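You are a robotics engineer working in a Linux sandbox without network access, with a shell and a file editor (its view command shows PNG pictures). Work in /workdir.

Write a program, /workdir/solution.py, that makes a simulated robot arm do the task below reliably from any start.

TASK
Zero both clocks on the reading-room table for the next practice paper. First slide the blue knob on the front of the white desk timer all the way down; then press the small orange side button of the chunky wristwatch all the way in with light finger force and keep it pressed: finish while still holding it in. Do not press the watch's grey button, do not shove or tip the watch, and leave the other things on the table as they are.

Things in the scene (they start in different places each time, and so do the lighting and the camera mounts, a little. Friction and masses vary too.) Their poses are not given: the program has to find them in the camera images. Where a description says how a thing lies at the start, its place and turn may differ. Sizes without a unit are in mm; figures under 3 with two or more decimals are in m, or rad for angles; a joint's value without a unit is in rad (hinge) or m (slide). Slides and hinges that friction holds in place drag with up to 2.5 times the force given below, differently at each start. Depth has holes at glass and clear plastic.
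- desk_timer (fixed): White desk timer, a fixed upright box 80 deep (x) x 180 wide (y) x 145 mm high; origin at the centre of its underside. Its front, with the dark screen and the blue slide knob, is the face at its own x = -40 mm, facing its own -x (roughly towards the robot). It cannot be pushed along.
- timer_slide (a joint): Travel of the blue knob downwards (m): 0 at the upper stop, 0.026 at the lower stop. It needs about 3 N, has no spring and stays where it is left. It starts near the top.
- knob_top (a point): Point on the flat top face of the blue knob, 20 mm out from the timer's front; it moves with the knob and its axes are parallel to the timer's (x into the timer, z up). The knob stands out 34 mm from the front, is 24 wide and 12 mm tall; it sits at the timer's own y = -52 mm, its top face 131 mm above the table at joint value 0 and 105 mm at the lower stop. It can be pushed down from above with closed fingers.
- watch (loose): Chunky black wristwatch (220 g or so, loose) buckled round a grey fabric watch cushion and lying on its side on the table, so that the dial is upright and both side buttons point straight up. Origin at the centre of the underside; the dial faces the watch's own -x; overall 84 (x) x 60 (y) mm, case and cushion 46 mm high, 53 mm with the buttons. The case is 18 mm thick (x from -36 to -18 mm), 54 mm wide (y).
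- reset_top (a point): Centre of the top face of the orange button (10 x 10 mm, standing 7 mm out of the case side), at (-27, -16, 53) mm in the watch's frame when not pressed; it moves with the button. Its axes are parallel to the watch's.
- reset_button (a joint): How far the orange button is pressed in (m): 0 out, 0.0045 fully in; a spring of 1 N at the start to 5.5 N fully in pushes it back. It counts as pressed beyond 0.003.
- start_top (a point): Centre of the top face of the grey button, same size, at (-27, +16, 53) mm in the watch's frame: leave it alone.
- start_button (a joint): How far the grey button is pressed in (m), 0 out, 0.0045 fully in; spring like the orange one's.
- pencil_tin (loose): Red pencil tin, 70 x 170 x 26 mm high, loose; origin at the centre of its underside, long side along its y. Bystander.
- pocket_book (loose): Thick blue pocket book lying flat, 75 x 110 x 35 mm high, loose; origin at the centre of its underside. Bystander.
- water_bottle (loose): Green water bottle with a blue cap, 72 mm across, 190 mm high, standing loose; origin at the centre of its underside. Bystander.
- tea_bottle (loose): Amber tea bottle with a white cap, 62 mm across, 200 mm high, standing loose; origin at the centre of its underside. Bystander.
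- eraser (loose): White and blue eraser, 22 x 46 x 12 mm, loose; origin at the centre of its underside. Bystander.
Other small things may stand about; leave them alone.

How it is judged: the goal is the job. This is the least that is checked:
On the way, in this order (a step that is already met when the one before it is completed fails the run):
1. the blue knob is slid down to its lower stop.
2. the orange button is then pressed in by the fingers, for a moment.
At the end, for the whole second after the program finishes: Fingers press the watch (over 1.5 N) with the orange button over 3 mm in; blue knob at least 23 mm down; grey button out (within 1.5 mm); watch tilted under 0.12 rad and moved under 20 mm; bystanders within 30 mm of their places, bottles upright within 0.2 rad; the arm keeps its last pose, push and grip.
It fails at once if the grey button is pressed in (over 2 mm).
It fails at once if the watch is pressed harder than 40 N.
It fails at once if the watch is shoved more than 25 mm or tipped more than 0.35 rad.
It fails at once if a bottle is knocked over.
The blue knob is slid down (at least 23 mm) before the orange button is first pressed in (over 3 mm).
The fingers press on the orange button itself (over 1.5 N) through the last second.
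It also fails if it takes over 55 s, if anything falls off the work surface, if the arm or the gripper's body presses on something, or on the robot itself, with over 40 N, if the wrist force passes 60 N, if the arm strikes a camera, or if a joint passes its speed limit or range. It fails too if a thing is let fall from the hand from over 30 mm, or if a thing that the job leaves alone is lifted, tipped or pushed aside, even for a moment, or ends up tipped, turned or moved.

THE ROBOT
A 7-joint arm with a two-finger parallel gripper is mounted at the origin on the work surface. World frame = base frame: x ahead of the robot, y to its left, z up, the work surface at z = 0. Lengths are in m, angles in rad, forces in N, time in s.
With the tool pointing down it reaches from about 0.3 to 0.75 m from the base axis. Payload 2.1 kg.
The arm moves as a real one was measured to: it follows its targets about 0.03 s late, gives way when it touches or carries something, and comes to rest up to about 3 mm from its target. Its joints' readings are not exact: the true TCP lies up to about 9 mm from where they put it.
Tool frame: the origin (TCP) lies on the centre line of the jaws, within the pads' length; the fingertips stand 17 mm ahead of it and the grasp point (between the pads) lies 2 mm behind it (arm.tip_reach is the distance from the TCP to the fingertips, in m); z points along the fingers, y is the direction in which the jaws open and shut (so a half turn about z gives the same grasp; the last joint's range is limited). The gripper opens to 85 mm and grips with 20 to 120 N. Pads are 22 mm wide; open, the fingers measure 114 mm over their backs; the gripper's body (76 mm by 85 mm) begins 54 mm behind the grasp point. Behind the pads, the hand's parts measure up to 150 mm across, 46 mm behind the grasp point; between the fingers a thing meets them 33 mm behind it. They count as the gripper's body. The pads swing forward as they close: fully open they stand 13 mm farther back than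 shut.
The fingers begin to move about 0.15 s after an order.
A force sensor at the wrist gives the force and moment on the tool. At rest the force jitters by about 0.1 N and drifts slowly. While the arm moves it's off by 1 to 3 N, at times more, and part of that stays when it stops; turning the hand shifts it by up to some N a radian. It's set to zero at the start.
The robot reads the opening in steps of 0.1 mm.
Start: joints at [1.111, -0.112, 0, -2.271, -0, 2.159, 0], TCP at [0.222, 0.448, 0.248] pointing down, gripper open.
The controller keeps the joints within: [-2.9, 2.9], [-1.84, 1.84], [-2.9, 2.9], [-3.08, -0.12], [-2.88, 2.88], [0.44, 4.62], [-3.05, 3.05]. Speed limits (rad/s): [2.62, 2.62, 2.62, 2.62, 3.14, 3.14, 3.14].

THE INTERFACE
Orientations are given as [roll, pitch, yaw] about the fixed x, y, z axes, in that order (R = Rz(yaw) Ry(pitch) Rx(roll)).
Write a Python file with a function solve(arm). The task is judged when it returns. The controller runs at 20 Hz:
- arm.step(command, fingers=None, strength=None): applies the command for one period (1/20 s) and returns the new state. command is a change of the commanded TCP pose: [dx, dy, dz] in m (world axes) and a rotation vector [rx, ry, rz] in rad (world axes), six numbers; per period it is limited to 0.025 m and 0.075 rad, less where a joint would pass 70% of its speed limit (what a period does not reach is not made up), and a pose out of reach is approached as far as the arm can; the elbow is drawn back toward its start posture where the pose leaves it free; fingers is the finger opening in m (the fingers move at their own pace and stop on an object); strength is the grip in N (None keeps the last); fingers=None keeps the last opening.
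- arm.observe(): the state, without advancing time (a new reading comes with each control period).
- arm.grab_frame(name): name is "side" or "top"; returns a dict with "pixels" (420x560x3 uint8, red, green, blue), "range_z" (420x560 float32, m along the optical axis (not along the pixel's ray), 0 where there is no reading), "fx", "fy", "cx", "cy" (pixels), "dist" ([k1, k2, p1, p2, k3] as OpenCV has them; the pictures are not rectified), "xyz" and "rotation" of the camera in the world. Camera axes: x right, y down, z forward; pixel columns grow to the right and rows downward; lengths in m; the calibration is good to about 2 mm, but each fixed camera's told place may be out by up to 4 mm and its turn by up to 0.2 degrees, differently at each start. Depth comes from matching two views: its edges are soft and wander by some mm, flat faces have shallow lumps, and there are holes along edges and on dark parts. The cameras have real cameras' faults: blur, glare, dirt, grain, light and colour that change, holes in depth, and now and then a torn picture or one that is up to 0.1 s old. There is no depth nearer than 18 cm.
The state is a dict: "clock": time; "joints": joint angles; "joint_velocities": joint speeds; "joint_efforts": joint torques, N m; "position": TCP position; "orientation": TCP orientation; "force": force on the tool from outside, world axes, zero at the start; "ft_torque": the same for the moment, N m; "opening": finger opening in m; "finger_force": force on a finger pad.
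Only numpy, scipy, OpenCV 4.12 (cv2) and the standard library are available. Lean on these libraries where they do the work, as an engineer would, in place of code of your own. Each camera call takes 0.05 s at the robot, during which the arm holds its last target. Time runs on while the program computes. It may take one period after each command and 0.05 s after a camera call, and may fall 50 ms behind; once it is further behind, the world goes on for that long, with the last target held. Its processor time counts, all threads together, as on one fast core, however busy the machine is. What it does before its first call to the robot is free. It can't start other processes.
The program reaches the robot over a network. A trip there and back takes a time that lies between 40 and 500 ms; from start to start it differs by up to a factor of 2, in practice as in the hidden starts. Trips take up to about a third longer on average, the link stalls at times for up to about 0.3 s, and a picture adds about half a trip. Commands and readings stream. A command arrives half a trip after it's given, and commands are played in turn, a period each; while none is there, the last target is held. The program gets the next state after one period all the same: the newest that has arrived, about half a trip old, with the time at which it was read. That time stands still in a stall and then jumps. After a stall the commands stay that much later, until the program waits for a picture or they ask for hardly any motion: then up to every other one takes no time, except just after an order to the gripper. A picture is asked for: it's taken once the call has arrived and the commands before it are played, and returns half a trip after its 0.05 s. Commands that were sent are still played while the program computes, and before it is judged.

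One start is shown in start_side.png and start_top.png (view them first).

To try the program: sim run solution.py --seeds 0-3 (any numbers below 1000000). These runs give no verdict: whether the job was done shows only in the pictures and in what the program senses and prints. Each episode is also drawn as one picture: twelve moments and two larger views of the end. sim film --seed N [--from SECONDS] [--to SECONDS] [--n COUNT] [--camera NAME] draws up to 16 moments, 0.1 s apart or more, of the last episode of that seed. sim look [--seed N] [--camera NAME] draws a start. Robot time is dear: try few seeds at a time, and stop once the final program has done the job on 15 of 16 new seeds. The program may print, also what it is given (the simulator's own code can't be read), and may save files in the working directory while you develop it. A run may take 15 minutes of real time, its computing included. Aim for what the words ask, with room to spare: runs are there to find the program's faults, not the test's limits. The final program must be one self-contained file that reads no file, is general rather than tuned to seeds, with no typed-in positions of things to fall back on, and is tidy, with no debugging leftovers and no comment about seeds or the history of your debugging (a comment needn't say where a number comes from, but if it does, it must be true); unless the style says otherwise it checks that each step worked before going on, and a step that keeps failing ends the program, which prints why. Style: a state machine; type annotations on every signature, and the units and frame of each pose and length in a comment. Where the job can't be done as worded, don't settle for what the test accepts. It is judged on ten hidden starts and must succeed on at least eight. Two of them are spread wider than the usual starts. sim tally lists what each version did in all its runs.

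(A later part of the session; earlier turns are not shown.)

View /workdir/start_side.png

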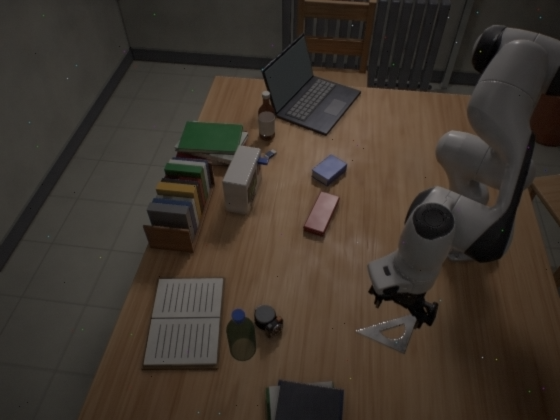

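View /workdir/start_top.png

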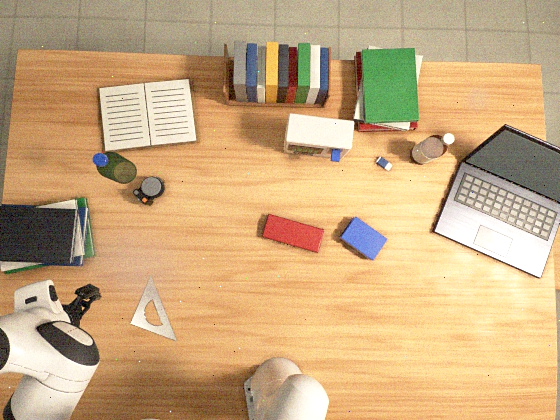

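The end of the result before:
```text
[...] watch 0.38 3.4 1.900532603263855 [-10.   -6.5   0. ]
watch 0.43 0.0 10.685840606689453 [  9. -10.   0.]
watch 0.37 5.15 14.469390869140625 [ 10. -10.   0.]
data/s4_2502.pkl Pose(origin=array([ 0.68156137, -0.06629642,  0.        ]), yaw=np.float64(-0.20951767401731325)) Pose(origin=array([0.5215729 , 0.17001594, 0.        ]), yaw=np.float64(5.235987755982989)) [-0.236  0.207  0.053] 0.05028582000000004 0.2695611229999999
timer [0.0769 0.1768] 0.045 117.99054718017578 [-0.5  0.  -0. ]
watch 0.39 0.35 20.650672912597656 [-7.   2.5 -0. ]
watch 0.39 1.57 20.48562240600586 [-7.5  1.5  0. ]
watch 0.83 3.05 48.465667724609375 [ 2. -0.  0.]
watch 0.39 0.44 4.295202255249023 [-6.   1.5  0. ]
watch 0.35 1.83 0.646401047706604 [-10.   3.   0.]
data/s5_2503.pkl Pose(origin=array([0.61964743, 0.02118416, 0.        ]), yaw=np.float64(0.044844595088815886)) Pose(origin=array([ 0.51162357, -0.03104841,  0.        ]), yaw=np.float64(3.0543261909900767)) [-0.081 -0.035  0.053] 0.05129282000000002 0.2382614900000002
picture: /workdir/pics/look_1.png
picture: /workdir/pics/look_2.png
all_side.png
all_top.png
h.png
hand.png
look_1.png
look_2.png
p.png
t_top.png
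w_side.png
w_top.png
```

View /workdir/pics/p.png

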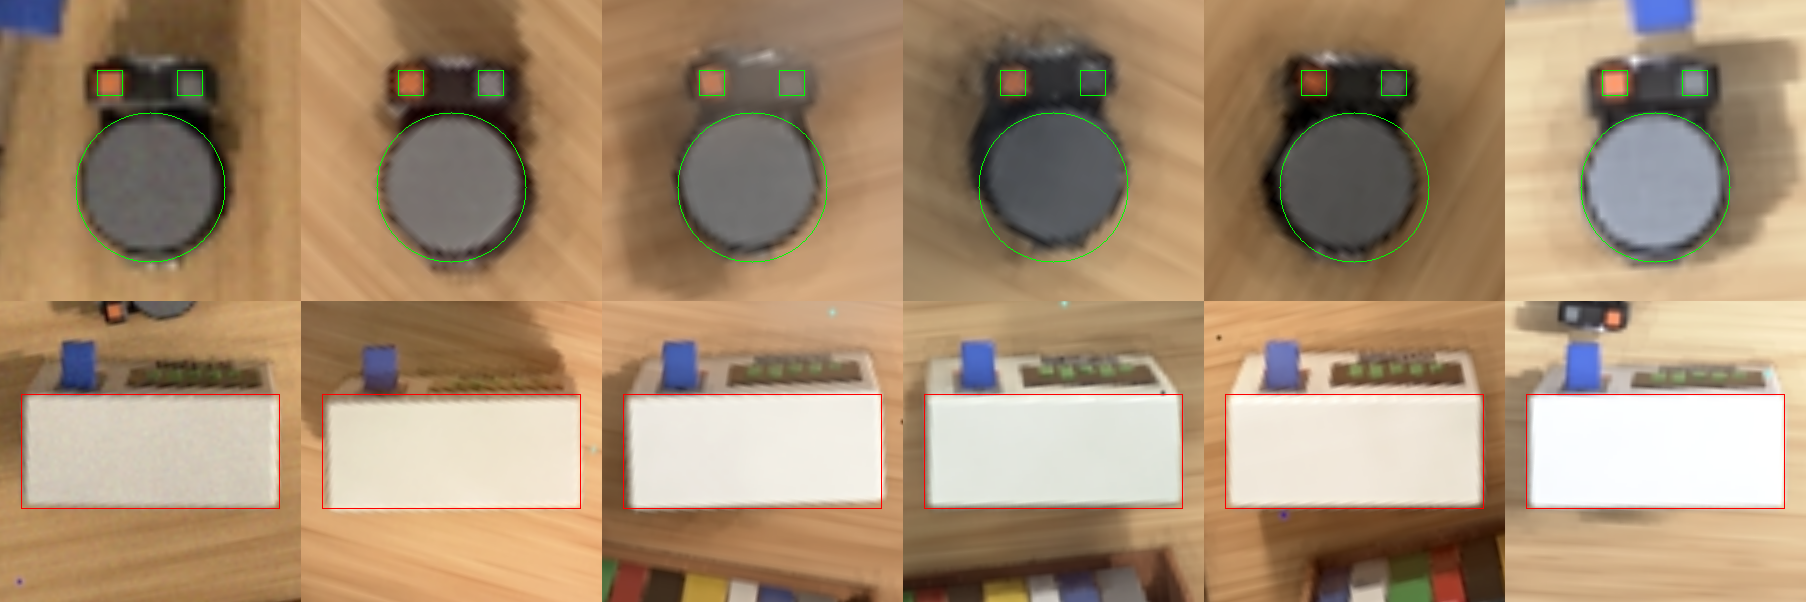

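```bash
cd /workdir; for s in $(seq 12 33); do sim look --seed $s --camera top >/dev/null; done; python3 -c "
import cv2,numpy as np
ims=[cv2.imread(f'pics/look_{i}.png') for i in range(1,25)]; print(ims[0].shape)
ims=[cv2.resize(i,(560,420))[80:330,40:520] for i in ims]
cv2.imwrite('pics/looks.png',np.vstack([np.hstack(ims[i:i+4]) for i in range(0,24,4)]))"; sim tally
```

View /workdir/pics/looks.png

```text
(420, 560, 3)
version 1, cap.py: 6 runs, on seeds 0-5; peak wrist force 0 N, highest fall 0 mm, largest shift of a thing to be left alone 0 mm
The program as it stands hasn't run.
```

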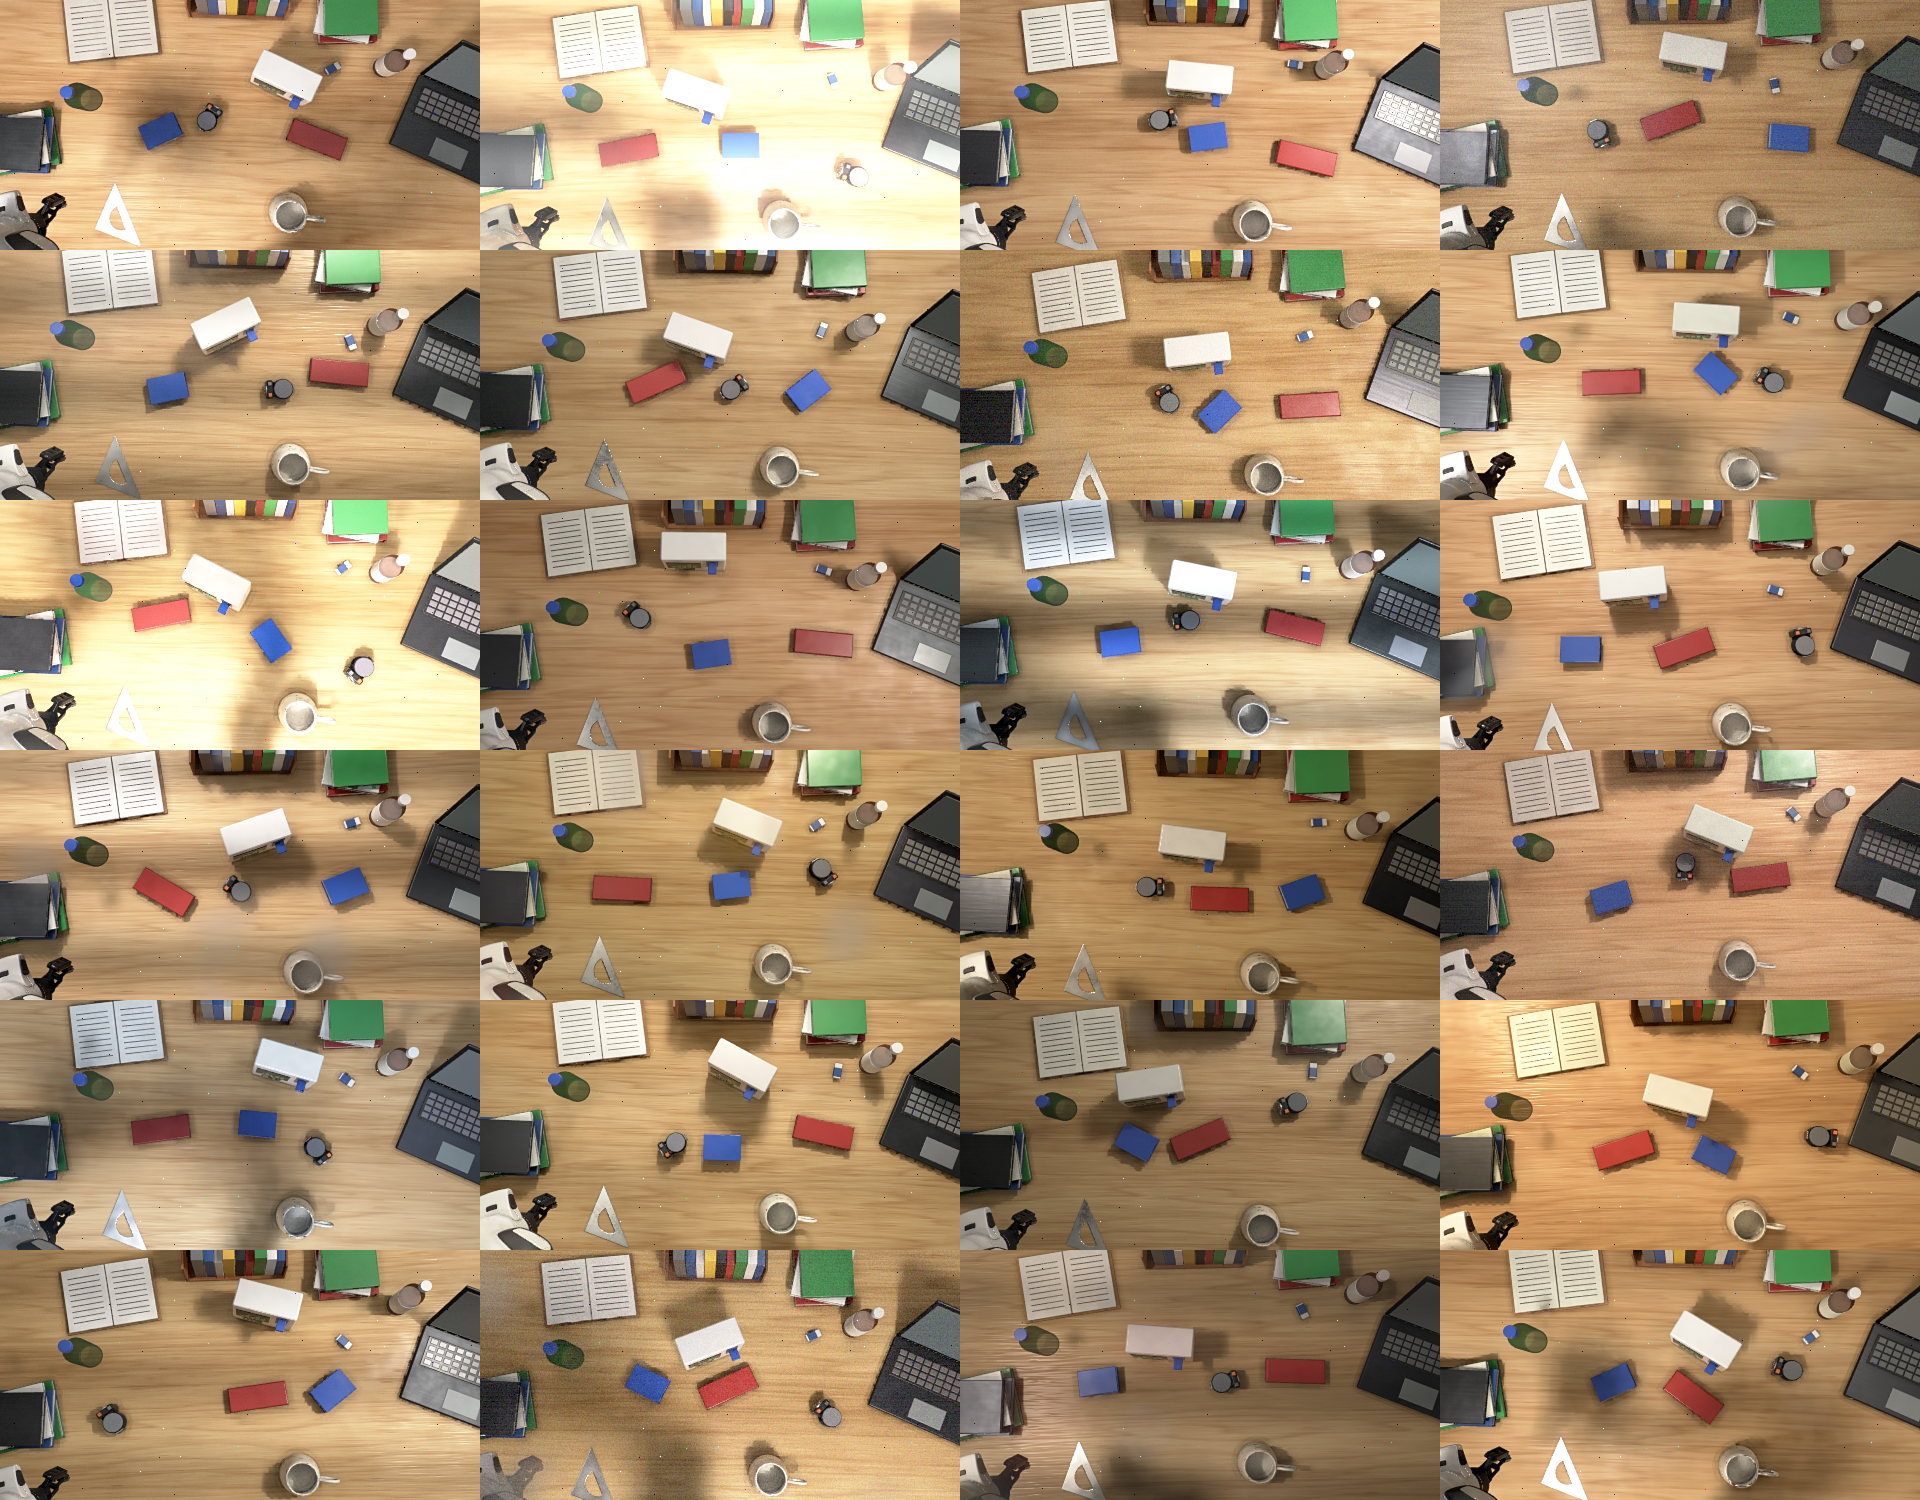

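```bash
cd /workdir; cat percep.py | grep -v "print('" > exp.py; cat >> exp.py <<'E'

import pickle,os
class H:
    def __init__(s,arm):
        s.arm=arm; s.st=arm.observe(); s.cmd=s.tip().copy(); s.yaw=s.st['orientation'][2]; s.log=[]; s.tag=''
    def tip(s): return s.st['position']+Rotation.from_euler('xyz',s.st['orientation']).apply([0,0,s.arm.tip_reach])
    def step(s,d=np.zeros(3),dy=0.):
        s.st=s.arm.step([*d,0,0,dy],fingers=0.0,strength=40); s.cmd=s.cmd+d; s.yaw+=dy
        s.log.append(dict(s.st,cmd=s.cmd.copy(),tip=s.tip(),tag=s.tag))
    def wait(s,n):
        for _ in range(n): s.step()
    def move(s,p,yaw,v=.3):
        d=p-s.cmd; dy=yaw-s.yaw; L=np.linalg.norm(d)
        n=int(np.ceil(20*max(1.57*L/v,1.57*abs(dy)/1.3,np.sqrt(5*L/1.0),.1)))
        for k in np.diff((1-np.cos(np.linspace(0,np.pi,n+1)))/2): s.step(d*k,dy*k)
    def touch(s,tag,u,L,v,F):
        s.tag=tag; s.wait(10); f0=np.mean([l['force'] for l in s.log[-4:]],0); p0=s.cmd.copy()
        while (s.cmd-p0)@u<L and -(s.st['force']-f0)@u<F: s.step(u*v/20)
        s.wait(10); p=s.tip()
        for _ in range(16): s.step(-u*.00025)
        s.wait(4); s.tag=''; s.move(p0,s.yaw); return p
def solve(arm):
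    fr=[dict(arm.grab_frame('top'),name='top') for _ in range(5)]
    v=View(fr); T=find_timer(v); W=find_watch(v); h=H(arm)
    y1=T.yaw+np.pi/2
    h.move(h.cmd+[0,0,.02],h.yaw); h.move(T.to_world([-.015,-.06,.25]),y1); h.move(T.to_world([-.015,-.06,.162]),y1)
    p=T.to_local(h.touch('top',np.array([0,0,-1.]),.03,.01,5)); oz=p[2]-.145; print('top',p)
    h.move(T.to_world([-.015,-.118,.162]),y1); h.move(T.to_world([-.015,-.118,.13+oz]),y1)
    p=T.to_local(h.touch('side',T.turn([0,1,0]),.035,.01,5)); oy=p[1]+.101; print('side',p)
    h.move(T.to_world([-.015,-.118,.165]),y1); h.move(T.to_world([-.068,-.015+oy,.165]),T.yaw);h.move(T.to_world([-.068,-.015+oy,.13+oz]),T.yaw)
    p=T.to_local(h.touch('front',T.turn([1,0,0]),.035,.01,5)); ox=p[0]+.051; print('front',p)
    o=np.array([ox,oy,oz]); print('offset',o)
    h.move(T.to_world([-.068,-.015+oy,.15]),T.yaw); h.move(T.to_world(o+[-.064,-.052,.15]),T.yaw); h.move(T.to_world(o+[-.064,-.052,.137]),T.yaw)
    p=T.to_local(h.touch('knob',np.array([0,0,-1.]),.045,.012,14)); print('knob',p-o)
    o=T.turn(o); h.move(h.cmd*[1,1,0]+[0,0,.24],T.yaw)
    yw=(W.yaw+np.pi/2)%np.pi-np.pi/2; b=W.to_world(ORANGE_TOP)+o
    h.move(b*[1,1,0]+[0,0,.24],yw); h.move(b+[0,0,.01],yw); h.wait(8); print('err',h.tip()-h.cmd)
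    fr+=[dict(arm.grab_frame(n),name=n+'2') for n in('top','top','top','side','side','side')]
    p=h.touch('button',np.array([0,0,-1.]),.025,.005,10); print('button',W.to_local(p-o))
    pickle.dump((h.log,T,W) and h.log,open(f'data/log_{T.origin[0]:.3f}.pkl','wb')); pickle.dump(fr,open(f'data/e_{T.origin[0]:.3f}.pkl','wb'))
E
sim run exp.py --seeds 3; ls data pics
```

```text
seed 3: ran (42.33 s, 0.29 s of it while the program computed)
  peaks (forces smoothed over 0.04 s; joint_speed as a share of its limit): {'wrist_N': 16.77, 'joint_speed': 0.45}
  printed:
    top [-0.01494463 -0.05887309  0.14783791]
    side [-0.01424581 -0.09509444  0.13281349]
    front [-0.04346142 -0.00774535  0.13311456]
    offset [0.00753858 0.00590556 0.00283791]
    knob [-0.06434695 -0.05122657  0.10447408]
    err [0.00060919 0.00080599 0.00039689]
    button [-0.02589064 -0.01526637  0.04752102]
seed 3 drawn, picture: /workdir/pics/film_7_3.png
1 run
data:
e_0.582.pkl
log_0.582.pkl
s0_887.pkl
s1_888.pkl
s2_889.pkl
s3_886.pkl
s4_2502.pkl
s5_2503.pkl

pics:
all_side.png
all_top.png
film_7_3.png
h.png
hand.png
look_1.png
look_10.png
look_11.png
look_12.png
look_13.png
look_14.png
look_15.png
look_16.png
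look_17.png
look_18.png
look_19.png
look_2.png
look_20.png
look_21.png
look_22.png
look_23.png
look_24.png
look_3.png
look_4.png
look_5.png
look_6.png
look_7.png
look_8.png
look_9.png
looks.png
p.png
t_top.png
w_side.png
w_top.png
```

View /workdir/pics/film_7_3.png

```bash
cd /workdir; rm pics/look_*; cat > pl.py <<'E'
import pickle,numpy as np,sys
np.set_printoptions(precision=2,suppress=True,linewidth=200,floatmode='fixed')
L=pickle.load(open(sys.argv[1],'rb'))
for t in sys.argv[2:]:
    l=[x for x in L if x['tag']==t]; print(t); p0=l[8]['tip']; c0=l[8]['cmd']; f0=np.mean([x['force'] for x in l[6:10]],0); m0=np.mean([x['ft_torque'] for x in l[6:10]],0); print(f0)
    for i,x in enumerate(l):
        if i%2==0: print('%.2f'%x['clock'],(x['cmd']-c0)*1e3,(x['tip']-p0)*1e3,x['force']-f0,(x['ft_torque']-m0)*1e3,x['opening'],round(x['finger_force'],1))
E
python3 pl.py data/log_0.582.pkl top side knob button
```

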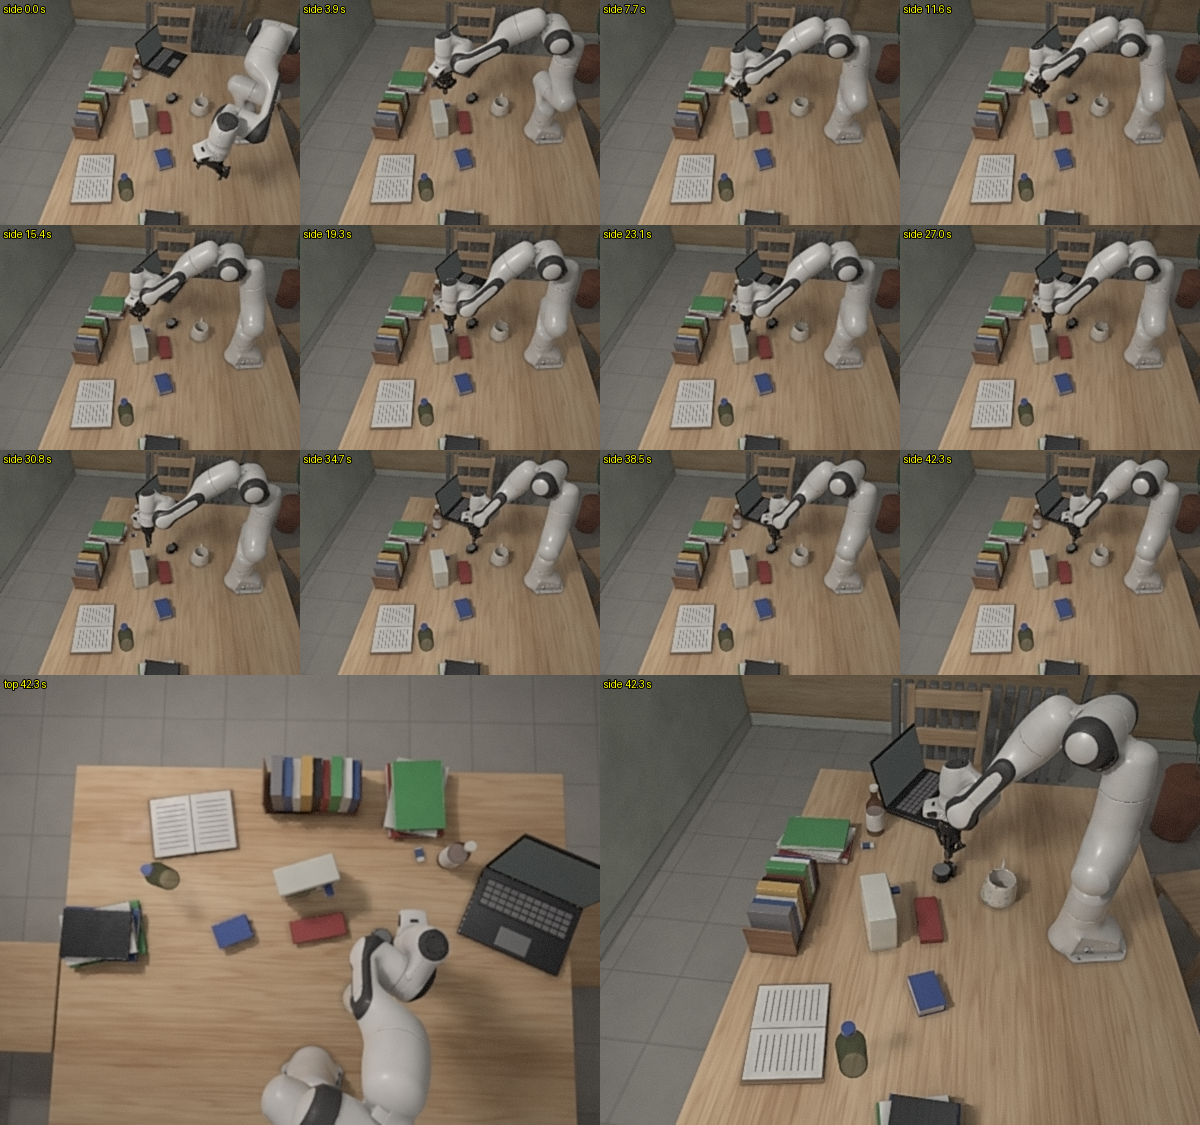

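```text
top
[-0.03 -0.16 -0.40]
5.17 [0.00 0.00 0.00] [-0.81 -0.79 -0.91] [-0.16 -0.32 -1.15] [-4.71  6.17  2.34] 0.0 0.0
5.28 [0.00 0.00 0.00] [-0.33 -0.38 -1.17] [ 0.00  0.22 -0.22] [ 9.41 12.54  3.95] 0.0 0.0
5.38 [0.00 0.00 0.00] [0.18 0.04 0.43] [-0.06 -0.05  0.35] [16.80 -7.27  1.53] 0.0 0.0
5.47 [0.00 0.00 0.00] [ 0.14 -0.05  0.39] [-0.27 -0.01 -0.35] [-5.51 13.92 -3.18] 0.0 0.0
5.58 [0.00 0.00 0.00] [0.00 0.00 0.00] [0.04 0.02 0.25] [ 4.85 -8.86  2.01] 0.0 0.0
5.67 [ 0.00  0.00 -0.50] [-0.11 -0.01 -0.27] [-0.08  0.00  0.33] [ 5.83  1.32 -3.90] 0.0 0.0
5.78 [ 0.00  0.00 -1.50] [-0.20  0.02 -0.53] [ 0.37 -0.04  0.08] [ 5.89  0.25 -1.20] 0.0 0.0
5.88 [ 0.00  0.00 -2.50] [-0.32  0.10 -0.87] [0.01 0.32 0.03] [-0.85  3.53 -3.26] 0.0 0.0
5.97 [ 0.00  0.00 -3.50] [-0.56  0.15 -1.36] [0.28 0.18 0.21] [ 2.54  3.65 -1.35] 0.0 0.0
6.08 [ 0.00  0.00 -4.50] [-0.72  0.15 -2.25] [-0.05 -0.01  0.46] [1.67 4.97 4.09] 0.0 0.0
6.17 [ 0.00  0.00 -5.50] [-0.73  0.14 -3.44] [-0.15 -0.07  0.39] [ 9.55  0.39 -5.06] 0.0 0.0
6.28 [ 0.00  0.00 -6.50] [-0.66  0.15 -4.51] [-0.07  0.10  0.15] [5.05 3.31 1.91] 0.0 0.0
6.38 [ 0.00  0.00 -7.50] [-0.68  0.11 -5.49] [-0.17  0.29  0.00] [ 7.51 -1.79  0.20] 0.0 0.0
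6.47 [ 0.00  0.00 -8.50] [-0.69  0.14 -6.41] [-0.25 -0.10  0.40] [10.47 -2.59 -3.93] 0.0 0.0
6.58 [ 0.00  0.00 -9.50] [-0.67  0.15 -7.40] [-0.15  0.31  0.50] [12.29 -0.03  4.08] 0.0 0.0
6.67 [  0.00   0.00 -10.50] [-0.67  0.14 -8.45] [-0.15  0.30  0.47] [ 6.78 12.90  2.23] 0.0 0.0
6.78 [  0.00   0.00 -11.50] [-0.67  0.15 -9.44] [-0.01  0.34  0.48] [10.24  2.33 -0.61] 0.0 0.0
6.88 [  0.00   0.00 -12.50] [ -0.67   0.11 -10.43] [-0.35  0.11  0.21] [8.27 0.11 4.83] 0.0 0.0
6.97 [  0.00   0.00 -13.50] [ -0.67   0.13 -11.41] [-0.17  0.26  0.15] [ 5.10  6.57 -3.39] 0.0 0.0
7.08 [  0.00   0.00 -14.50] [ -0.66   0.10 -12.42] [-0.14 -0.18  0.40] [5.19 7.59 1.86] 0.0 0.0
7.17 [  0.00   0.00 -15.50] [ -0.66   0.12 -13.43] [-0.35 -0.11  0.15] [4.72 4.19 5.25] 0.0 0.0
7.28 [  0.00   0.00 -16.50] [ -0.59   0.14 -13.68] [-1.87  0.17  3.71] [  4.02 483.47  -1.54] -0.0 1.6
7.32 [  0.00   0.00 -17.50] [ -0.61   0.14 -13.71] [-1.99  0.19  4.88] [ 10.86 519.17  -2.70] -0.0 2.3
7.47 [  0.00   0.00 -18.00] [ -0.63   0.16 -13.76] [-2.23  0.21  7.07] [ 34.61 602.81 -10.16] -0.0 3.4
7.58 [  0.00   0.00 -18.00] [ -0.64   0.13 -13.79] [-2.64  0.23  8.24] [ 46.34 708.93  -8.69] -0.0 4.0
7.67 [  0.00   0.00 -18.00] [ -0.63   0.14 -13.80] [-2.58  0.29  8.37] [ 47.64 705.42  -0.60] -0.0 4.0
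7.78 [  0.00   0.00 -18.00] [ -0.64   0.14 -13.80] [-2.53 -0.03  8.24] [ 51.16 720.14   1.16] -0.0 4.0
7.88 [  0.00   0.00 -18.00] [ -0.64   0.14 -13.80] [-2.58  0.18  8.47] [ 47.54 715.07   0.67] -0.0 4.0
7.97 [  0.00   0.00 -17.75] [ -0.63   0.15 -13.80] [-2.56  0.39  8.10] [ 55.60 714.18   3.66] -0.0 4.0
8.07 [  0.00   0.00 -17.25] [ -0.63   0.14 -13.78] [-2.42  0.16  7.94] [ 50.87 679.40  -3.40] -0.0 3.8
8.18 [  0.00   0.00 -16.75] [ -0.62   0.13 -13.76] [-2.14  0.19  6.97] [ 47.11 602.30  -0.59] -0.0 3.4
8.28 [  0.00   0.00 -16.25] [ -0.62   0.12 -13.74] [-2.10  0.20  6.12] [ 50.60 517.95  -5.83] -0.0 3.0
8.38 [  0.00   0.00 -15.75] [ -0.62   0.15 -13.71] [-1.80  0.17  5.20] [ 51.42 451.04   0.92] -0.0 2.5
8.47 [  0.00   0.00 -15.25] [ -0.61   0.17 -13.68] [-1.46  0.01  4.45] [ 38.60 388.52   0.25] -0.0 2.1
8.57 [  0.00   0.00 -14.75] [ -0.60   0.13 -13.64] [-1.23  0.01  3.53] [ 41.38 343.53  -1.56] -0.0 1.7
8.68 [  0.00   0.00 -14.25] [ -0.60   0.14 -13.61] [-1.10  0.23  2.60] [ 40.32 298.12  -3.73] -0.0 1.2
8.78 [  0.00   0.00 -14.00] [ -0.61   0.14 -13.59] [-1.01  0.29  1.85] [ 26.53 240.04   0.91] -0.0 0.8
8.88 [  0.00   0.00 -14.00] [ -0.57   0.14 -13.54] [-0.87 -0.01  1.39] [ 30.82 215.38  -4.75] -0.0 0.6
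side
[-0.25 -0.04 -0.39]
10.22 [0.00 0.00 0.00] [-1.05 -0.38  1.74] [ 0.33 -0.40 -0.56] [ 0.25  0.21 -5.90] 0.0 0.0
10.32 [0.00 0.00 0.00] [-0.31 -0.64 -4.80] [ 0.07 -0.27 -1.69] [-14.08 -34.00  -3.15] 0.0 0.0
10.43 [0.00 0.00 0.00] [ 0.76 -0.23 -1.76] [-0.53 -0.37  0.04] [  9.28 -22.44  -2.08] 0.0 0.0
10.53 [0.00 0.00 0.00] [ 0.48 -0.03  0.61] [-0.17  0.13  0.72] [7.58 4.15 1.57] 0.0 0.0
10.62 [0.00 0.00 0.00] [0.00 0.00 0.00] [ 0.06 -0.15 -0.51] [-3.54  5.31 -0.24] 0.0 0.0
10.72 [-0.14  0.48  0.00] [-0.07  0.17 -0.24] [ 0.44 -0.10 -0.20] [  1.65 -12.71  -1.10] 0.0 0.0
10.82 [-0.42  1.44  0.00] [-0.03  0.40 -0.24] [ 0.01 -0.15  0.18] [-5.78 -7.46 -2.61] 0.0 0.0
10.93 [-0.70  2.40  0.00] [ 0.04  1.22 -0.31] [-0.08 -0.13  0.32] [ -4.90 -10.16  -0.14] 0.0 0.0
11.03 [-0.99  3.36  0.00] [ 0.02  2.60 -0.53] [ 0.08 -0.10  0.23] [ 10.50 -11.80  -8.80] 0.0 0.0
11.08 [-1.27  4.32  0.00] [-0.10  3.22 -0.73] [ 0.31  0.18 -0.21] [ 9.89 -3.44 -3.49] 0.0 0.0
11.22 [-1.55  5.28  0.00] [-0.51  4.36 -0.90] [ 0.02 -0.03  0.29] [-5.46 -9.04 -3.81] 0.0 0.0
11.32 [-1.83  6.24  0.00] [-0.84  5.13 -0.70] [-0.02 -0.28 -0.22] [-12.73 -13.63 -10.87] 0.0 0.0
11.43 [-2.11  7.20  0.00] [-1.20  6.20 -0.63] [ 0.05 -0.16 -0.00] [ -6.38 -16.24  -3.79] 0.0 0.0
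11.53 [-2.39  8.16  0.00] [-1.57  7.27 -0.65] [ 0.07 -0.04  0.05] [-1.09 -7.66 -6.22] 0.0 0.0
11.62 [-2.68  9.12  0.00] [-1.85  8.18 -0.64] [ 0.13  0.03 -0.09] [ 1.09 -2.71 -0.93] 0.0 0.0
11.72 [-2.96 10.07  0.00] [-2.14  9.06 -0.61] [ 0.11 -0.09  0.19] [ -7.38  -3.72 -10.13] 0.0 0.0
11.82 [-3.24 11.03  0.00] [-2.47 10.10 -0.68] [ 0.14 -0.18 -0.11] [  1.17 -11.09  -6.52] 0.0 0.0
11.93 [-3.52 11.99  0.00] [-2.71 11.04 -0.62] [ 0.36 -0.00  0.11] [ -8.86 -12.66   1.03] 0.0 0.0
12.03 [-3.80 12.95  0.00] [-2.99 12.01 -0.63] [ 0.07 -0.26  0.05] [-0.87 -7.07 -1.85] 0.0 0.0
12.12 [-4.09 13.91  0.00] [-3.28 12.94 -0.64] [ 0.13 -0.09  0.16] [ -1.10 -11.60  -9.30] 0.0 0.0
12.22 [-4.37 14.87  0.00] [-3.59 13.94 -0.67] [-0.06 -0.11  0.31] [-3.38 -8.17 -5.65] 0.0 0.0
12.32 [-4.65 15.83  0.00] [-3.83 14.87 -0.63] [ 0.36 -0.20  0.09] [-0.88 -8.34 -5.51] 0.0 0.0
12.43 [-4.93 16.79  0.00] [-4.16 15.80 -0.67] [ 0.19 -0.42  0.15] [  1.45 -10.66  -6.48] 0.0 0.0
12.53 [-5.21 17.75  0.00] [-4.43 16.71 -0.65] [-0.07 -0.19  0.25] [ 5.29 -8.00 -9.31] 0.0 0.0
12.62 [-5.49 18.71  0.00] [-4.70 17.69 -0.64] [ 0.11 -0.43 -0.04] [ -0.16 -19.24  -9.95] 0.0 0.0
12.72 [-5.78 19.67  0.00] [-4.97 18.63 -0.62] [0.21 0.01 0.19] [-12.91  -3.08  -4.68] 0.0 0.0
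12.82 [-6.06 20.63  0.00] [-5.29 19.54 -0.65] [ 0.08 -0.18  0.16] [-1.16 -8.16  1.72] 0.0 0.0
12.93 [-6.34 21.59  0.00] [-5.56 20.43 -0.64] [ 0.30 -0.11 -0.22] [ -1.07 -10.40  -7.55] 0.0 0.0
12.99 [-6.62 22.55  0.00] [-5.75 21.04 -0.62] [ 0.24 -0.01 -0.05] [-2.02 -7.74 -7.07] 0.0 0.0
13.12 [-6.90 23.51  0.00] [-5.86 21.44 -0.57] [ 0.36 -1.32 -0.19] [-279.78 -124.94   -2.68] 0.0 0.5
13.22 [-7.18 24.47  0.00] [-5.89 21.52 -0.57] [ 0.96 -2.32 -0.27] [-605.31 -254.97   23.29] 0.0 1.2
13.32 [-7.47 25.43  0.00] [-5.91 21.54 -0.58] [ 1.28 -3.20 -0.26] [-899.57 -342.78   25.63] -0.0 1.8
13.43 [-7.75 26.39  0.00] [-5.92 21.61 -0.58] [ 1.60 -4.36 -0.42] [-1169.87  -466.63    28.75] -0.0 2.3
13.53 [-7.89 26.87  0.00] [-5.94 21.67 -0.57] [ 2.38 -5.47 -0.85] [-1447.54  -576.79    33.37] -0.0 2.9
13.62 [-7.89 26.87  0.00] [-5.95 21.69 -0.56] [ 2.69 -6.39 -0.94] [-1669.80  -671.11    44.13] -0.0 3.3
13.72 [-7.89 26.87  0.00] [-5.95 21.65 -0.55] [ 2.64 -6.03 -0.77] [-1657.55  -679.94    46.84] -0.0 3.3
13.82 [-7.89 26.87  0.00] [-5.94 21.70 -0.56] [ 2.68 -6.44 -0.81] [-1684.07  -686.58    41.68] -0.0 3.3
13.93 [-7.89 26.87  0.00] [-5.97 21.71 -0.56] [ 2.77 -6.16 -0.95] [-1688.69  -676.57    41.36] -0.0 3.3
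14.03 [-7.82 26.63  0.00] [-5.95 21.70 -0.56] [ 2.57 -6.48 -0.79] [-1690.73  -668.80    43.02] -0.0 3.4
14.12 [-7.68 26.15  0.00] [-5.96 21.72 -0.57] [ 2.77 -6.16 -0.79] [-1676.45  -680.30    35.25] -0.0 3.3
14.22 [-7.54 25.67  0.00] [-5.96 21.67 -0.56] [ 2.80 -5.64 -0.70] [-1519.21  -678.63    29.58] -0.0 3.0
14.32 [-7.40 25.19  0.00] [-5.96 21.63 -0.55] [ 2.60 -4.87 -0.80] [-1316.39  -671.75    23.38] -0.0 2.7
14.43 [-7.26 24.71  0.00] [-5.98 21.61 -0.57] [ 2.84 -4.20 -0.65] [-1171.65  -674.39    15.28] -0.0 2.4
14.53 [-7.11 24.23  0.00] [-5.97 21.53 -0.57] [ 2.81 -3.60 -0.76] [-1005.27  -666.43    20.02] -0.0 2.2
14.62 [-6.97 23.75  0.00] [-5.96 21.52 -0.53] [ 2.59 -3.18 -0.52] [-856.71 -658.88   17.11] -0.0 1.9
14.72 [-6.83 23.27  0.00] [-5.98 21.48 -0.55] [ 2.43 -2.58 -0.50] [-704.38 -654.96    9.15] -0.0 1.6
14.82 [-6.76 23.03  0.00] [-5.97 21.45 -0.55] [ 2.38 -1.88 -0.50] [-557.89 -615.47    8.71] -0.0 1.3
14.93 [-6.76 23.03  0.00] [-5.95 21.40 -0.51] [ 2.24 -1.95 -0.59] [-524.18 -615.80    3.18] -0.0 1.2
knob
[ 0.01 -0.03 -0.30]
24.52 [0.00 0.00 0.00] [-1.44  0.37  2.51] [-0.13 -0.29  0.46] [-8.06 -0.77  1.39] 0.0 0.0
24.62 [0.00 0.00 0.00] [-0.72  0.25 -2.55] [ 0.17 -0.13 -1.10] [  7.11 -15.30  -0.37] 0.0 0.0
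24.73 [0.00 0.00 0.00] [-0.11  0.20 -1.09] [-0.16 -0.24  0.08] [-6.71 -3.05 -0.53] 0.0 0.0
24.82 [0.00 0.00 0.00] [0.26 0.11 0.11] [ 0.07 -0.04  0.16] [ 1.89 -7.63  2.02] 0.0 0.0
24.93 [0.00 0.00 0.00] [0.00 0.00 0.00] [-0.07 -0.00 -0.10] [ 1.73 -7.11  0.85] 0.0 0.0
25.02 [ 0.00  0.00 -0.60] [-0.01 -0.02 -0.01] [ 0.13  0.01 -0.04] [ 0.37 -6.11 -5.88] 0.0 0.0
25.12 [ 0.00  0.00 -1.80] [-0.07  0.02 -0.07] [ 0.02  0.12 -0.17] [ -0.22 -17.60   5.30] 0.0 0.0
25.23 [ 0.00  0.00 -3.00] [-0.66  0.10 -0.92] [ 0.27 -0.03 -0.08] [ 0.99 -1.48  1.72] 0.0 0.0
25.32 [ 0.00  0.00 -4.20] [-1.07  0.14 -2.31] [ 0.01 -0.03  0.44] [-4.14  3.35 -0.73] 0.0 0.0
25.43 [ 0.00  0.00 -5.40] [-0.82  0.10 -3.52] [-0.16  0.02  0.33] [ -3.31 -10.04  -3.69] 0.0 0.0
25.52 [ 0.00  0.00 -6.60] [-0.85  0.15 -4.68] [ 0.16 -0.22  0.17] [ -7.15 -11.40  -0.79] 0.0 0.0
25.62 [ 0.00  0.00 -7.80] [-0.88  0.14 -5.72] [ 0.19 -0.27  0.10] [-10.91 -15.81  -3.35] 0.0 0.0
25.73 [ 0.00  0.00 -9.00] [-0.88  0.17 -7.05] [-0.18 -0.08  0.31] [ -3.70 -11.97   3.25] 0.0 0.0
25.82 [  0.00   0.00 -10.20] [-0.88  0.16 -8.29] [ 0.24 -0.12  0.33] [-2.04 -6.66  0.36] 0.0 0.0
25.93 [  0.00   0.00 -11.40] [-0.86  0.17 -9.48] [ 0.16 -0.18  0.34] [ -4.96 -15.28   4.80] 0.0 0.0
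26.02 [  0.00   0.00 -12.60] [ -0.88   0.15 -10.67] [ 0.13  0.03 -0.18] [ -4.31 -15.11   5.56] 0.0 0.0
26.12 [  0.00   0.00 -13.80] [ -0.85   0.19 -11.83] [-1.30  0.22  4.49] [-17.92 329.84  -0.28] 0.0 2.6
26.23 [  0.00   0.00 -15.00] [ -0.87   0.19 -11.90] [-1.50 -0.06  4.30] [ -6.03 440.61   5.61] -0.0 2.1
26.32 [  0.00   0.00 -16.20] [ -0.89   0.18 -11.96] [-1.56  0.13  5.50] [ 22.32 442.54  -2.53] -0.0 2.6
26.43 [  0.00   0.00 -17.40] [ -0.91   0.16 -12.48] [-1.33 -0.25  5.62] [ 15.20 399.09  -3.83] -0.0 2.6
26.52 [  0.00   0.00 -18.60] [ -0.88   0.18 -13.93] [-1.77 -0.12  5.28] [ 12.48 402.90   4.08] -0.0 2.7
26.62 [  0.00   0.00 -19.80] [ -0.89   0.16 -15.51] [-1.59 -0.20  5.18] [  7.60 408.47   0.21] -0.0 2.6
26.72 [  0.00   0.00 -21.00] [ -0.88   0.19 -16.55] [-1.46 -0.16  5.41] [  0.24 417.31  -0.83] -0.0 2.6
26.82 [  0.00   0.00 -22.20] [ -0.91   0.17 -17.57] [-1.27 -0.23  5.51] [ -5.34 413.34   1.61] -0.0 2.6
26.93 [  0.00   0.00 -23.40] [ -0.86   0.17 -18.84] [-1.44 -0.00  5.41] [ -3.53 402.27   4.46] -0.0 2.6
27.02 [  0.00   0.00 -24.60] [ -0.86   0.19 -20.14] [-1.45 -0.34  5.25] [-13.17 404.47   7.73] -0.0 2.6
27.12 [  0.00   0.00 -25.80] [ -0.86   0.18 -21.36] [-1.60 -0.14  5.50] [-17.04 408.23  -4.79] -0.0 2.6
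27.23 [  0.00   0.00 -27.00] [ -0.88   0.19 -22.55] [-1.40 -0.10  5.48] [-22.12 411.66  -0.22] -0.0 2.6
27.32 [  0.00   0.00 -28.20] [ -0.86   0.17 -23.72] [-1.74 -0.13  5.19] [-18.14 401.41  -2.02] -0.0 2.6
27.43 [  0.00   0.00 -29.40] [ -0.85   0.17 -24.94] [-1.53 -0.26  5.27] [-17.21 407.65  -2.86] -0.0 2.6
27.52 [  0.00   0.00 -30.60] [ -0.85   0.17 -26.14] [-1.69 -0.25  4.85] [-23.73 408.21   0.45] -0.0 2.6
27.62 [  0.00   0.00 -31.80] [ -0.84   0.18 -27.33] [-1.14 -0.23  5.07] [-23.73 405.87   0.73] -0.0 2.6
27.72 [  0.00   0.00 -33.00] [ -0.84   0.17 -28.43] [-1.37 -0.66  5.78] [-22.44 404.42   0.22] -0.0 2.6
27.82 [  0.00   0.00 -34.20] [ -0.82   0.17 -29.73] [-1.46 -0.44  5.35] [-27.42 403.99  -3.57] -0.0 2.6
27.93 [  0.00   0.00 -35.40] [ -0.82   0.18 -30.94] [-1.11 -0.41  5.16] [-31.28 397.42  -4.80] -0.0 2.6
28.02 [  0.00   0.00 -36.60] [ -0.83   0.17 -32.15] [-1.75 -0.32  5.21] [-32.90 407.38   1.10] -0.0 2.6
28.12 [  0.00   0.00 -37.80] [ -0.84   0.18 -32.49] [-3.42 -0.53  9.64] [-56.79 854.95   1.50] 0.0 4.9
28.23 [  0.00   0.00 -39.00] [ -0.87   0.20 -32.53] [-3.21 -0.40 10.27] [-30.62 867.44  -0.24] 0.0 5.1
28.32 [  0.00   0.00 -40.20] [ -0.87   0.15 -32.59] [-4.03 -0.21 12.98] [   8.94 1060.93   12.68] 0.0 6.4
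28.43 [  0.00   0.00 -40.80] [ -0.89   0.19 -32.66] [-4.47 -0.07 15.32] [  26.26 1246.66    3.30] 0.0 7.5
28.52 [  0.00   0.00 -40.80] [ -0.91   0.17 -32.72] [-4.96 -0.19 16.11] [  21.72 1341.69   -0.32] 0.0 8.0
28.62 [  0.00   0.00 -40.80] [ -0.89   0.17 -32.71] [-4.80 -0.19 16.13] [  17.11 1341.72    8.30] 0.0 8.0
28.73 [  0.00   0.00 -40.80] [ -0.91   0.17 -32.72] [-5.00 -0.08 16.20] [  12.76 1347.05   -1.67] 0.0 8.0
28.82 [  0.00   0.00 -40.80] [ -0.92   0.16 -32.72] [-4.93  0.12 16.08] [   9.57 1350.69    7.38] 0.0 8.0
28.93 [  0.00   0.00 -40.55] [ -0.91   0.15 -32.72] [-4.95 -0.20 16.21] [  -2.53 1348.63    5.91] 0.0 8.0
29.02 [  0.00   0.00 -40.05] [ -0.90   0.16 -32.71] [-4.82  0.02 16.00] [   0.05 1346.60    6.53] 0.0 8.0
29.12 [  0.00   0.00 -39.55] [ -0.92   0.18 -32.74] [-5.01 -0.15 16.10] [   2.67 1360.74   -3.09] 0.0 8.0
29.22 [  0.00   0.00 -39.05] [ -0.90   0.17 -32.71] [-4.82 -0.17 15.87] [   7.62 1331.41    1.79] 0.0 7.9
29.32 [  0.00   0.00 -38.55] [ -0.89   0.17 -32.67] [-4.70 -0.09 14.82] [ -10.12 1266.19    6.23] 0.0 7.4
29.43 [  0.00   0.00 -38.05] [ -0.88   0.17 -32.66] [-4.51 -0.07 13.85] [ -17.36 1195.36   -0.68] 0.0 6.9
29.52 [  0.00   0.00 -37.55] [ -0.85   0.16 -32.60] [-4.02 -0.09 12.78] [ -14.28 1142.33    1.33] 0.0 6.4
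29.62 [  0.00   0.00 -37.05] [ -0.86   0.17 -32.60] [-3.92 -0.25 11.83] [ -23.44 1070.23    7.38] 0.0 5.9
29.73 [  0.00   0.00 -36.80] [ -0.84   0.18 -32.55] [-3.83 -0.13 11.09] [ -38.57 1018.80    3.01] 0.0 5.5
29.82 [  0.00   0.00 -36.80] [ -0.83   0.18 -32.54] [-3.74 -0.17 10.81] [ -34.94 1000.86   -0.22] 0.0 5.3
button
[ 0.09  0.03 -0.20]
34.62 [0.00 0.00 0.00] [-0.08 -0.24  0.11] [-0.16 -0.05 -0.11] [4.07 3.54 0.24] 0.0 0.0
34.73 [0.00 0.00 0.00] [-0.01 -0.13  0.10] [-0.12 -0.08 -0.22] [11.98 -1.00  9.49] 0.0 0.0
34.83 [0.00 0.00 0.00] [ 0.03 -0.05  0.07] [ 0.05  0.11 -0.02] [ 5.28  0.83 -1.31] 0.0 0.0
34.92 [0.00 0.00 0.00] [ 0.01 -0.04  0.03] [-0.03  0.01 -0.06] [-1.22 -0.41  1.26] 0.0 0.0
35.02 [0.00 0.00 0.00] [0.00 0.00 0.00] [ 0.14 -0.10 -0.07] [-5.04 -8.29 -2.55] 0.0 0.0
35.12 [ 0.00  0.00 -0.25] [-0.00  0.03 -0.03] [-0.14 -0.21  0.19] [ 3.44 -2.02 -6.61] 0.0 0.0
35.23 [ 0.00  0.00 -0.75] [-0.02 -0.01 -0.05] [ 0.03 -0.11  0.10] [5.40 2.88 7.54] 0.0 0.0
35.33 [ 0.00  0.00 -1.25] [-0.08  0.04 -0.10] [-0.05 -0.19  0.07] [-2.56 -1.58  1.26] 0.0 0.0
35.42 [ 0.00  0.00 -1.75] [-0.29  0.18 -0.33] [-0.08  0.02  0.16] [-1.13  4.68  7.63] 0.0 0.0
35.52 [ 0.00  0.00 -2.25] [-0.56  0.32 -0.84] [-0.10 -0.14 -0.14] [ 3.71  2.99 -3.08] 0.0 0.0
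35.62 [ 0.00  0.00 -2.75] [-0.67  0.39 -1.40] [-0.01 -0.40  0.12] [ 2.88 -6.91  2.27] 0.0 0.0
35.73 [ 0.00  0.00 -3.25] [-0.59  0.31 -1.85] [ 0.30 -0.21  0.39] [ 0.10 -2.97  2.15] 0.0 0.0
35.83 [ 0.00  0.00 -3.75] [-0.63  0.32 -2.38] [ 0.22 -0.06  0.39] [ 2.29 -4.02 -0.28] 0.0 0.0
35.92 [ 0.00  0.00 -4.25] [-0.61  0.30 -2.86] [-0.00  0.17  0.25] [ 3.69 -6.00 -3.37] 0.0 0.0
36.02 [ 0.00  0.00 -4.75] [-0.58  0.30 -3.35] [ 0.07 -0.08  0.00] [ 4.31 -6.63  6.57] 0.0 0.0
36.12 [ 0.00  0.00 -5.25] [-0.61  0.27 -3.86] [-0.00  0.03  0.25] [-3.92  9.90  4.77] 0.0 0.0
36.23 [ 0.00  0.00 -5.75] [-0.59  0.28 -4.35] [-0.24 -0.07 -0.01] [5.20 1.89 4.85] 0.0 0.0
36.33 [ 0.00  0.00 -6.25] [-0.58  0.29 -4.85] [-0.19  0.07  0.11] [-0.99 -0.18  1.13] 0.0 0.0
36.42 [ 0.00  0.00 -6.75] [-0.57  0.24 -5.34] [-0.31 -0.20  0.23] [ 8.38 -0.41  3.96] 0.0 0.0
36.52 [ 0.00  0.00 -7.25] [-0.56  0.25 -5.83] [-0.08 -0.18  0.14] [5.36 2.95 2.28] 0.0 0.0
36.62 [ 0.00  0.00 -7.75] [-0.58  0.25 -6.36] [-0.41  0.08  0.21] [-1.62 -9.06  3.12] 0.0 0.0
36.73 [ 0.00  0.00 -8.25] [-0.55  0.25 -6.84] [-0.21 -0.01  0.12] [6.63 4.62 5.65] 0.0 0.0
36.83 [ 0.00  0.00 -8.75] [-0.55  0.23 -7.33] [-0.17 -0.26  0.16] [ 2.55 -0.31 -4.98] 0.0 0.0
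36.92 [ 0.00  0.00 -9.25] [-0.55  0.23 -7.83] [-0.25 -0.12  0.24] [ 2.84  0.46 -1.60] 0.0 0.0
37.02 [ 0.00  0.00 -9.75] [-0.53  0.23 -8.32] [-0.18 -0.05  0.16] [ 1.95 -3.26  6.41] 0.0 0.0
37.12 [  0.00   0.00 -10.25] [-0.54  0.23 -8.83] [ 0.16 -0.03  0.26] [-0.68 -5.75  6.99] 0.0 0.0
37.23 [  0.00   0.00 -10.75] [-0.55  0.23 -9.33] [-0.08  0.08 -0.05] [  0.09 -11.45   1.19] 0.0 0.0
37.33 [  0.00   0.00 -11.25] [-0.53  0.21 -9.81] [ 0.10 -0.13  0.42] [ 3.74 -0.55  1.03] 0.0 0.0
37.42 [  0.00   0.00 -11.75] [ -0.52   0.19 -10.31] [ 0.08 -0.39  0.34] [ 3.79 -6.12  0.31] 0.0 0.0
37.52 [  0.00   0.00 -12.25] [ -0.50   0.20 -10.74] [-0.07  0.17  1.25] [63.06 90.95 -0.10] -0.0 0.5
37.62 [  0.00   0.00 -12.75] [ -0.52   0.21 -10.88] [-0.16  0.11  1.25] [51.17 79.73  2.18] -0.0 0.6
37.73 [  0.00   0.00 -13.25] [ -0.50   0.20 -11.20] [-0.56  0.06  1.64] [ 55.78 107.87  -5.20] -0.0 0.7
37.83 [  0.00   0.00 -13.75] [ -0.51   0.18 -11.70] [-0.50  0.34  2.16] [ 79.41 140.33  -7.10] -0.0 1.0
37.92 [  0.00   0.00 -14.25] [ -0.48   0.19 -12.05] [-0.59  0.33  2.30] [ 95.06 171.78  -1.43] -0.0 1.1
38.02 [  0.00   0.00 -14.75] [ -0.51   0.19 -12.37] [-0.88  0.20  2.93] [110.54 194.43  -3.21] -0.0 1.3
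38.12 [  0.00   0.00 -15.25] [ -0.48   0.19 -12.72] [-0.95  0.48  2.69] [122.38 219.25   1.00] -0.0 1.5
38.23 [  0.00   0.00 -15.75] [ -0.47   0.17 -13.13] [-1.00  0.14  3.62] [136.08 245.90  -3.29] -0.0 1.7
38.33 [  0.00   0.00 -16.25] [ -0.47   0.22 -13.50] [-1.09  0.28  3.56] [147.96 278.15  -4.84] -0.0 1.8
38.42 [  0.00   0.00 -16.75] [ -0.46   0.16 -13.85] [-1.15  0.31  4.13] [159.76 298.73 -13.73] -0.0 2.0
38.52 [  0.00   0.00 -17.25] [ -0.47   0.19 -14.24] [-1.07  0.15  4.75] [178.40 324.07  -6.87] -0.0 2.2
38.62 [  0.00   0.00 -17.75] [ -0.45   0.18 -14.60] [-1.40  0.50  5.10] [185.60 343.96 -10.09] -0.0 2.4
38.73 [  0.00   0.00 -18.25] [ -0.48   0.16 -14.97] [-1.18  0.48  5.16] [205.80 371.50 -14.11] -0.0 2.5
38.83 [  0.00   0.00 -18.75] [ -0.44   0.16 -15.33] [-1.49  0.60  5.98] [222.94 415.50  -4.79] -0.0 2.9
38.92 [  0.00   0.00 -19.25] [ -0.37   0.08 -15.40] [-1.83  0.80  6.97] [256.29 479.66  -7.70] -0.0 3.4
39.02 [  0.00   0.00 -19.75] [ -0.35   0.05 -15.45] [-2.36  0.92  8.17] [297.98 577.36  -4.11] -0.0 4.0
39.12 [  0.00   0.00 -20.25] [ -0.33   0.05 -15.50] [-2.08  1.19  9.43] [336.85 644.52 -14.35] -0.0 4.6
39.23 [  0.00   0.00 -20.50] [ -0.32   0.01 -15.57] [-2.40  1.32 10.59] [378.64 732.40  -5.64] -0.0 5.2
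39.33 [  0.00   0.00 -20.50] [ -0.29   0.01 -15.59] [-2.57  1.50 11.07] [396.46 756.71  -8.67] -0.0 5.3
39.42 [  0.00   0.00 -20.50] [ -0.30   0.01 -15.59] [-2.70  1.45 11.00] [396.63 755.89  -6.75] -0.0 5.3
39.52 [  0.00   0.00 -20.50] [ -0.30   0.00 -15.59] [-2.79  1.43 11.05] [390.79 752.77 -14.54] -0.0 5.3
39.62 [  0.00   0.00 -20.50] [ -0.30   0.01 -15.59] [-2.58  1.45 11.12] [395.71 757.60 -11.63] -0.0 5.4
39.73 [  0.00   0.00 -20.25] [ -0.29  -0.01 -15.58] [-2.64  1.42 11.05] [399.72 751.82  -7.80] -0.0 5.4
39.83 [  0.00   0.00 -19.75] [ -0.29  -0.00 -15.58] [-2.74  1.51 11.07] [398.98 746.80 -13.22] -0.0 5.4
39.92 [  0.00   0.00 -19.25] [ -0.30   0.01 -15.59] [-2.73  1.54 11.23] [394.78 759.97  -4.69] -0.0 5.4
40.02 [  0.00   0.00 -18.75] [ -0.27  -0.03 -15.55] [-2.72  1.49 10.59] [391.94 752.35 -11.82] -0.0 5.2
40.12 [  0.00   0.00 -18.25] [ -0.25  -0.03 -15.50] [-2.36  1.07  9.26] [344.43 643.36  -8.76] -0.0 4.6
40.23 [  0.00   0.00 -17.75] [ -0.24  -0.06 -15.45] [-2.05  1.38  8.27] [333.71 632.72 -11.33] -0.0 4.1
40.33 [  0.00   0.00 -17.25] [ -0.20  -0.05 -15.41] [-1.86  1.13  6.98] [269.48 524.25  -4.43] -0.0 3.4
40.42 [  0.00   0.00 -16.75] [ -0.18  -0.09 -15.33] [-1.59  0.74  5.84] [239.50 450.40  -5.86] -0.0 2.9
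40.52 [  0.00   0.00 -16.50] [ -0.12  -0.14 -15.24] [-1.74  0.52  5.51] [229.55 455.91  -2.56] -0.0 2.7
40.62 [  0.00   0.00 -16.50] [  0.00  -0.24 -14.97] [-1.80  0.71  5.31] [228.23 440.60  -1.66] -0.0 2.5
```

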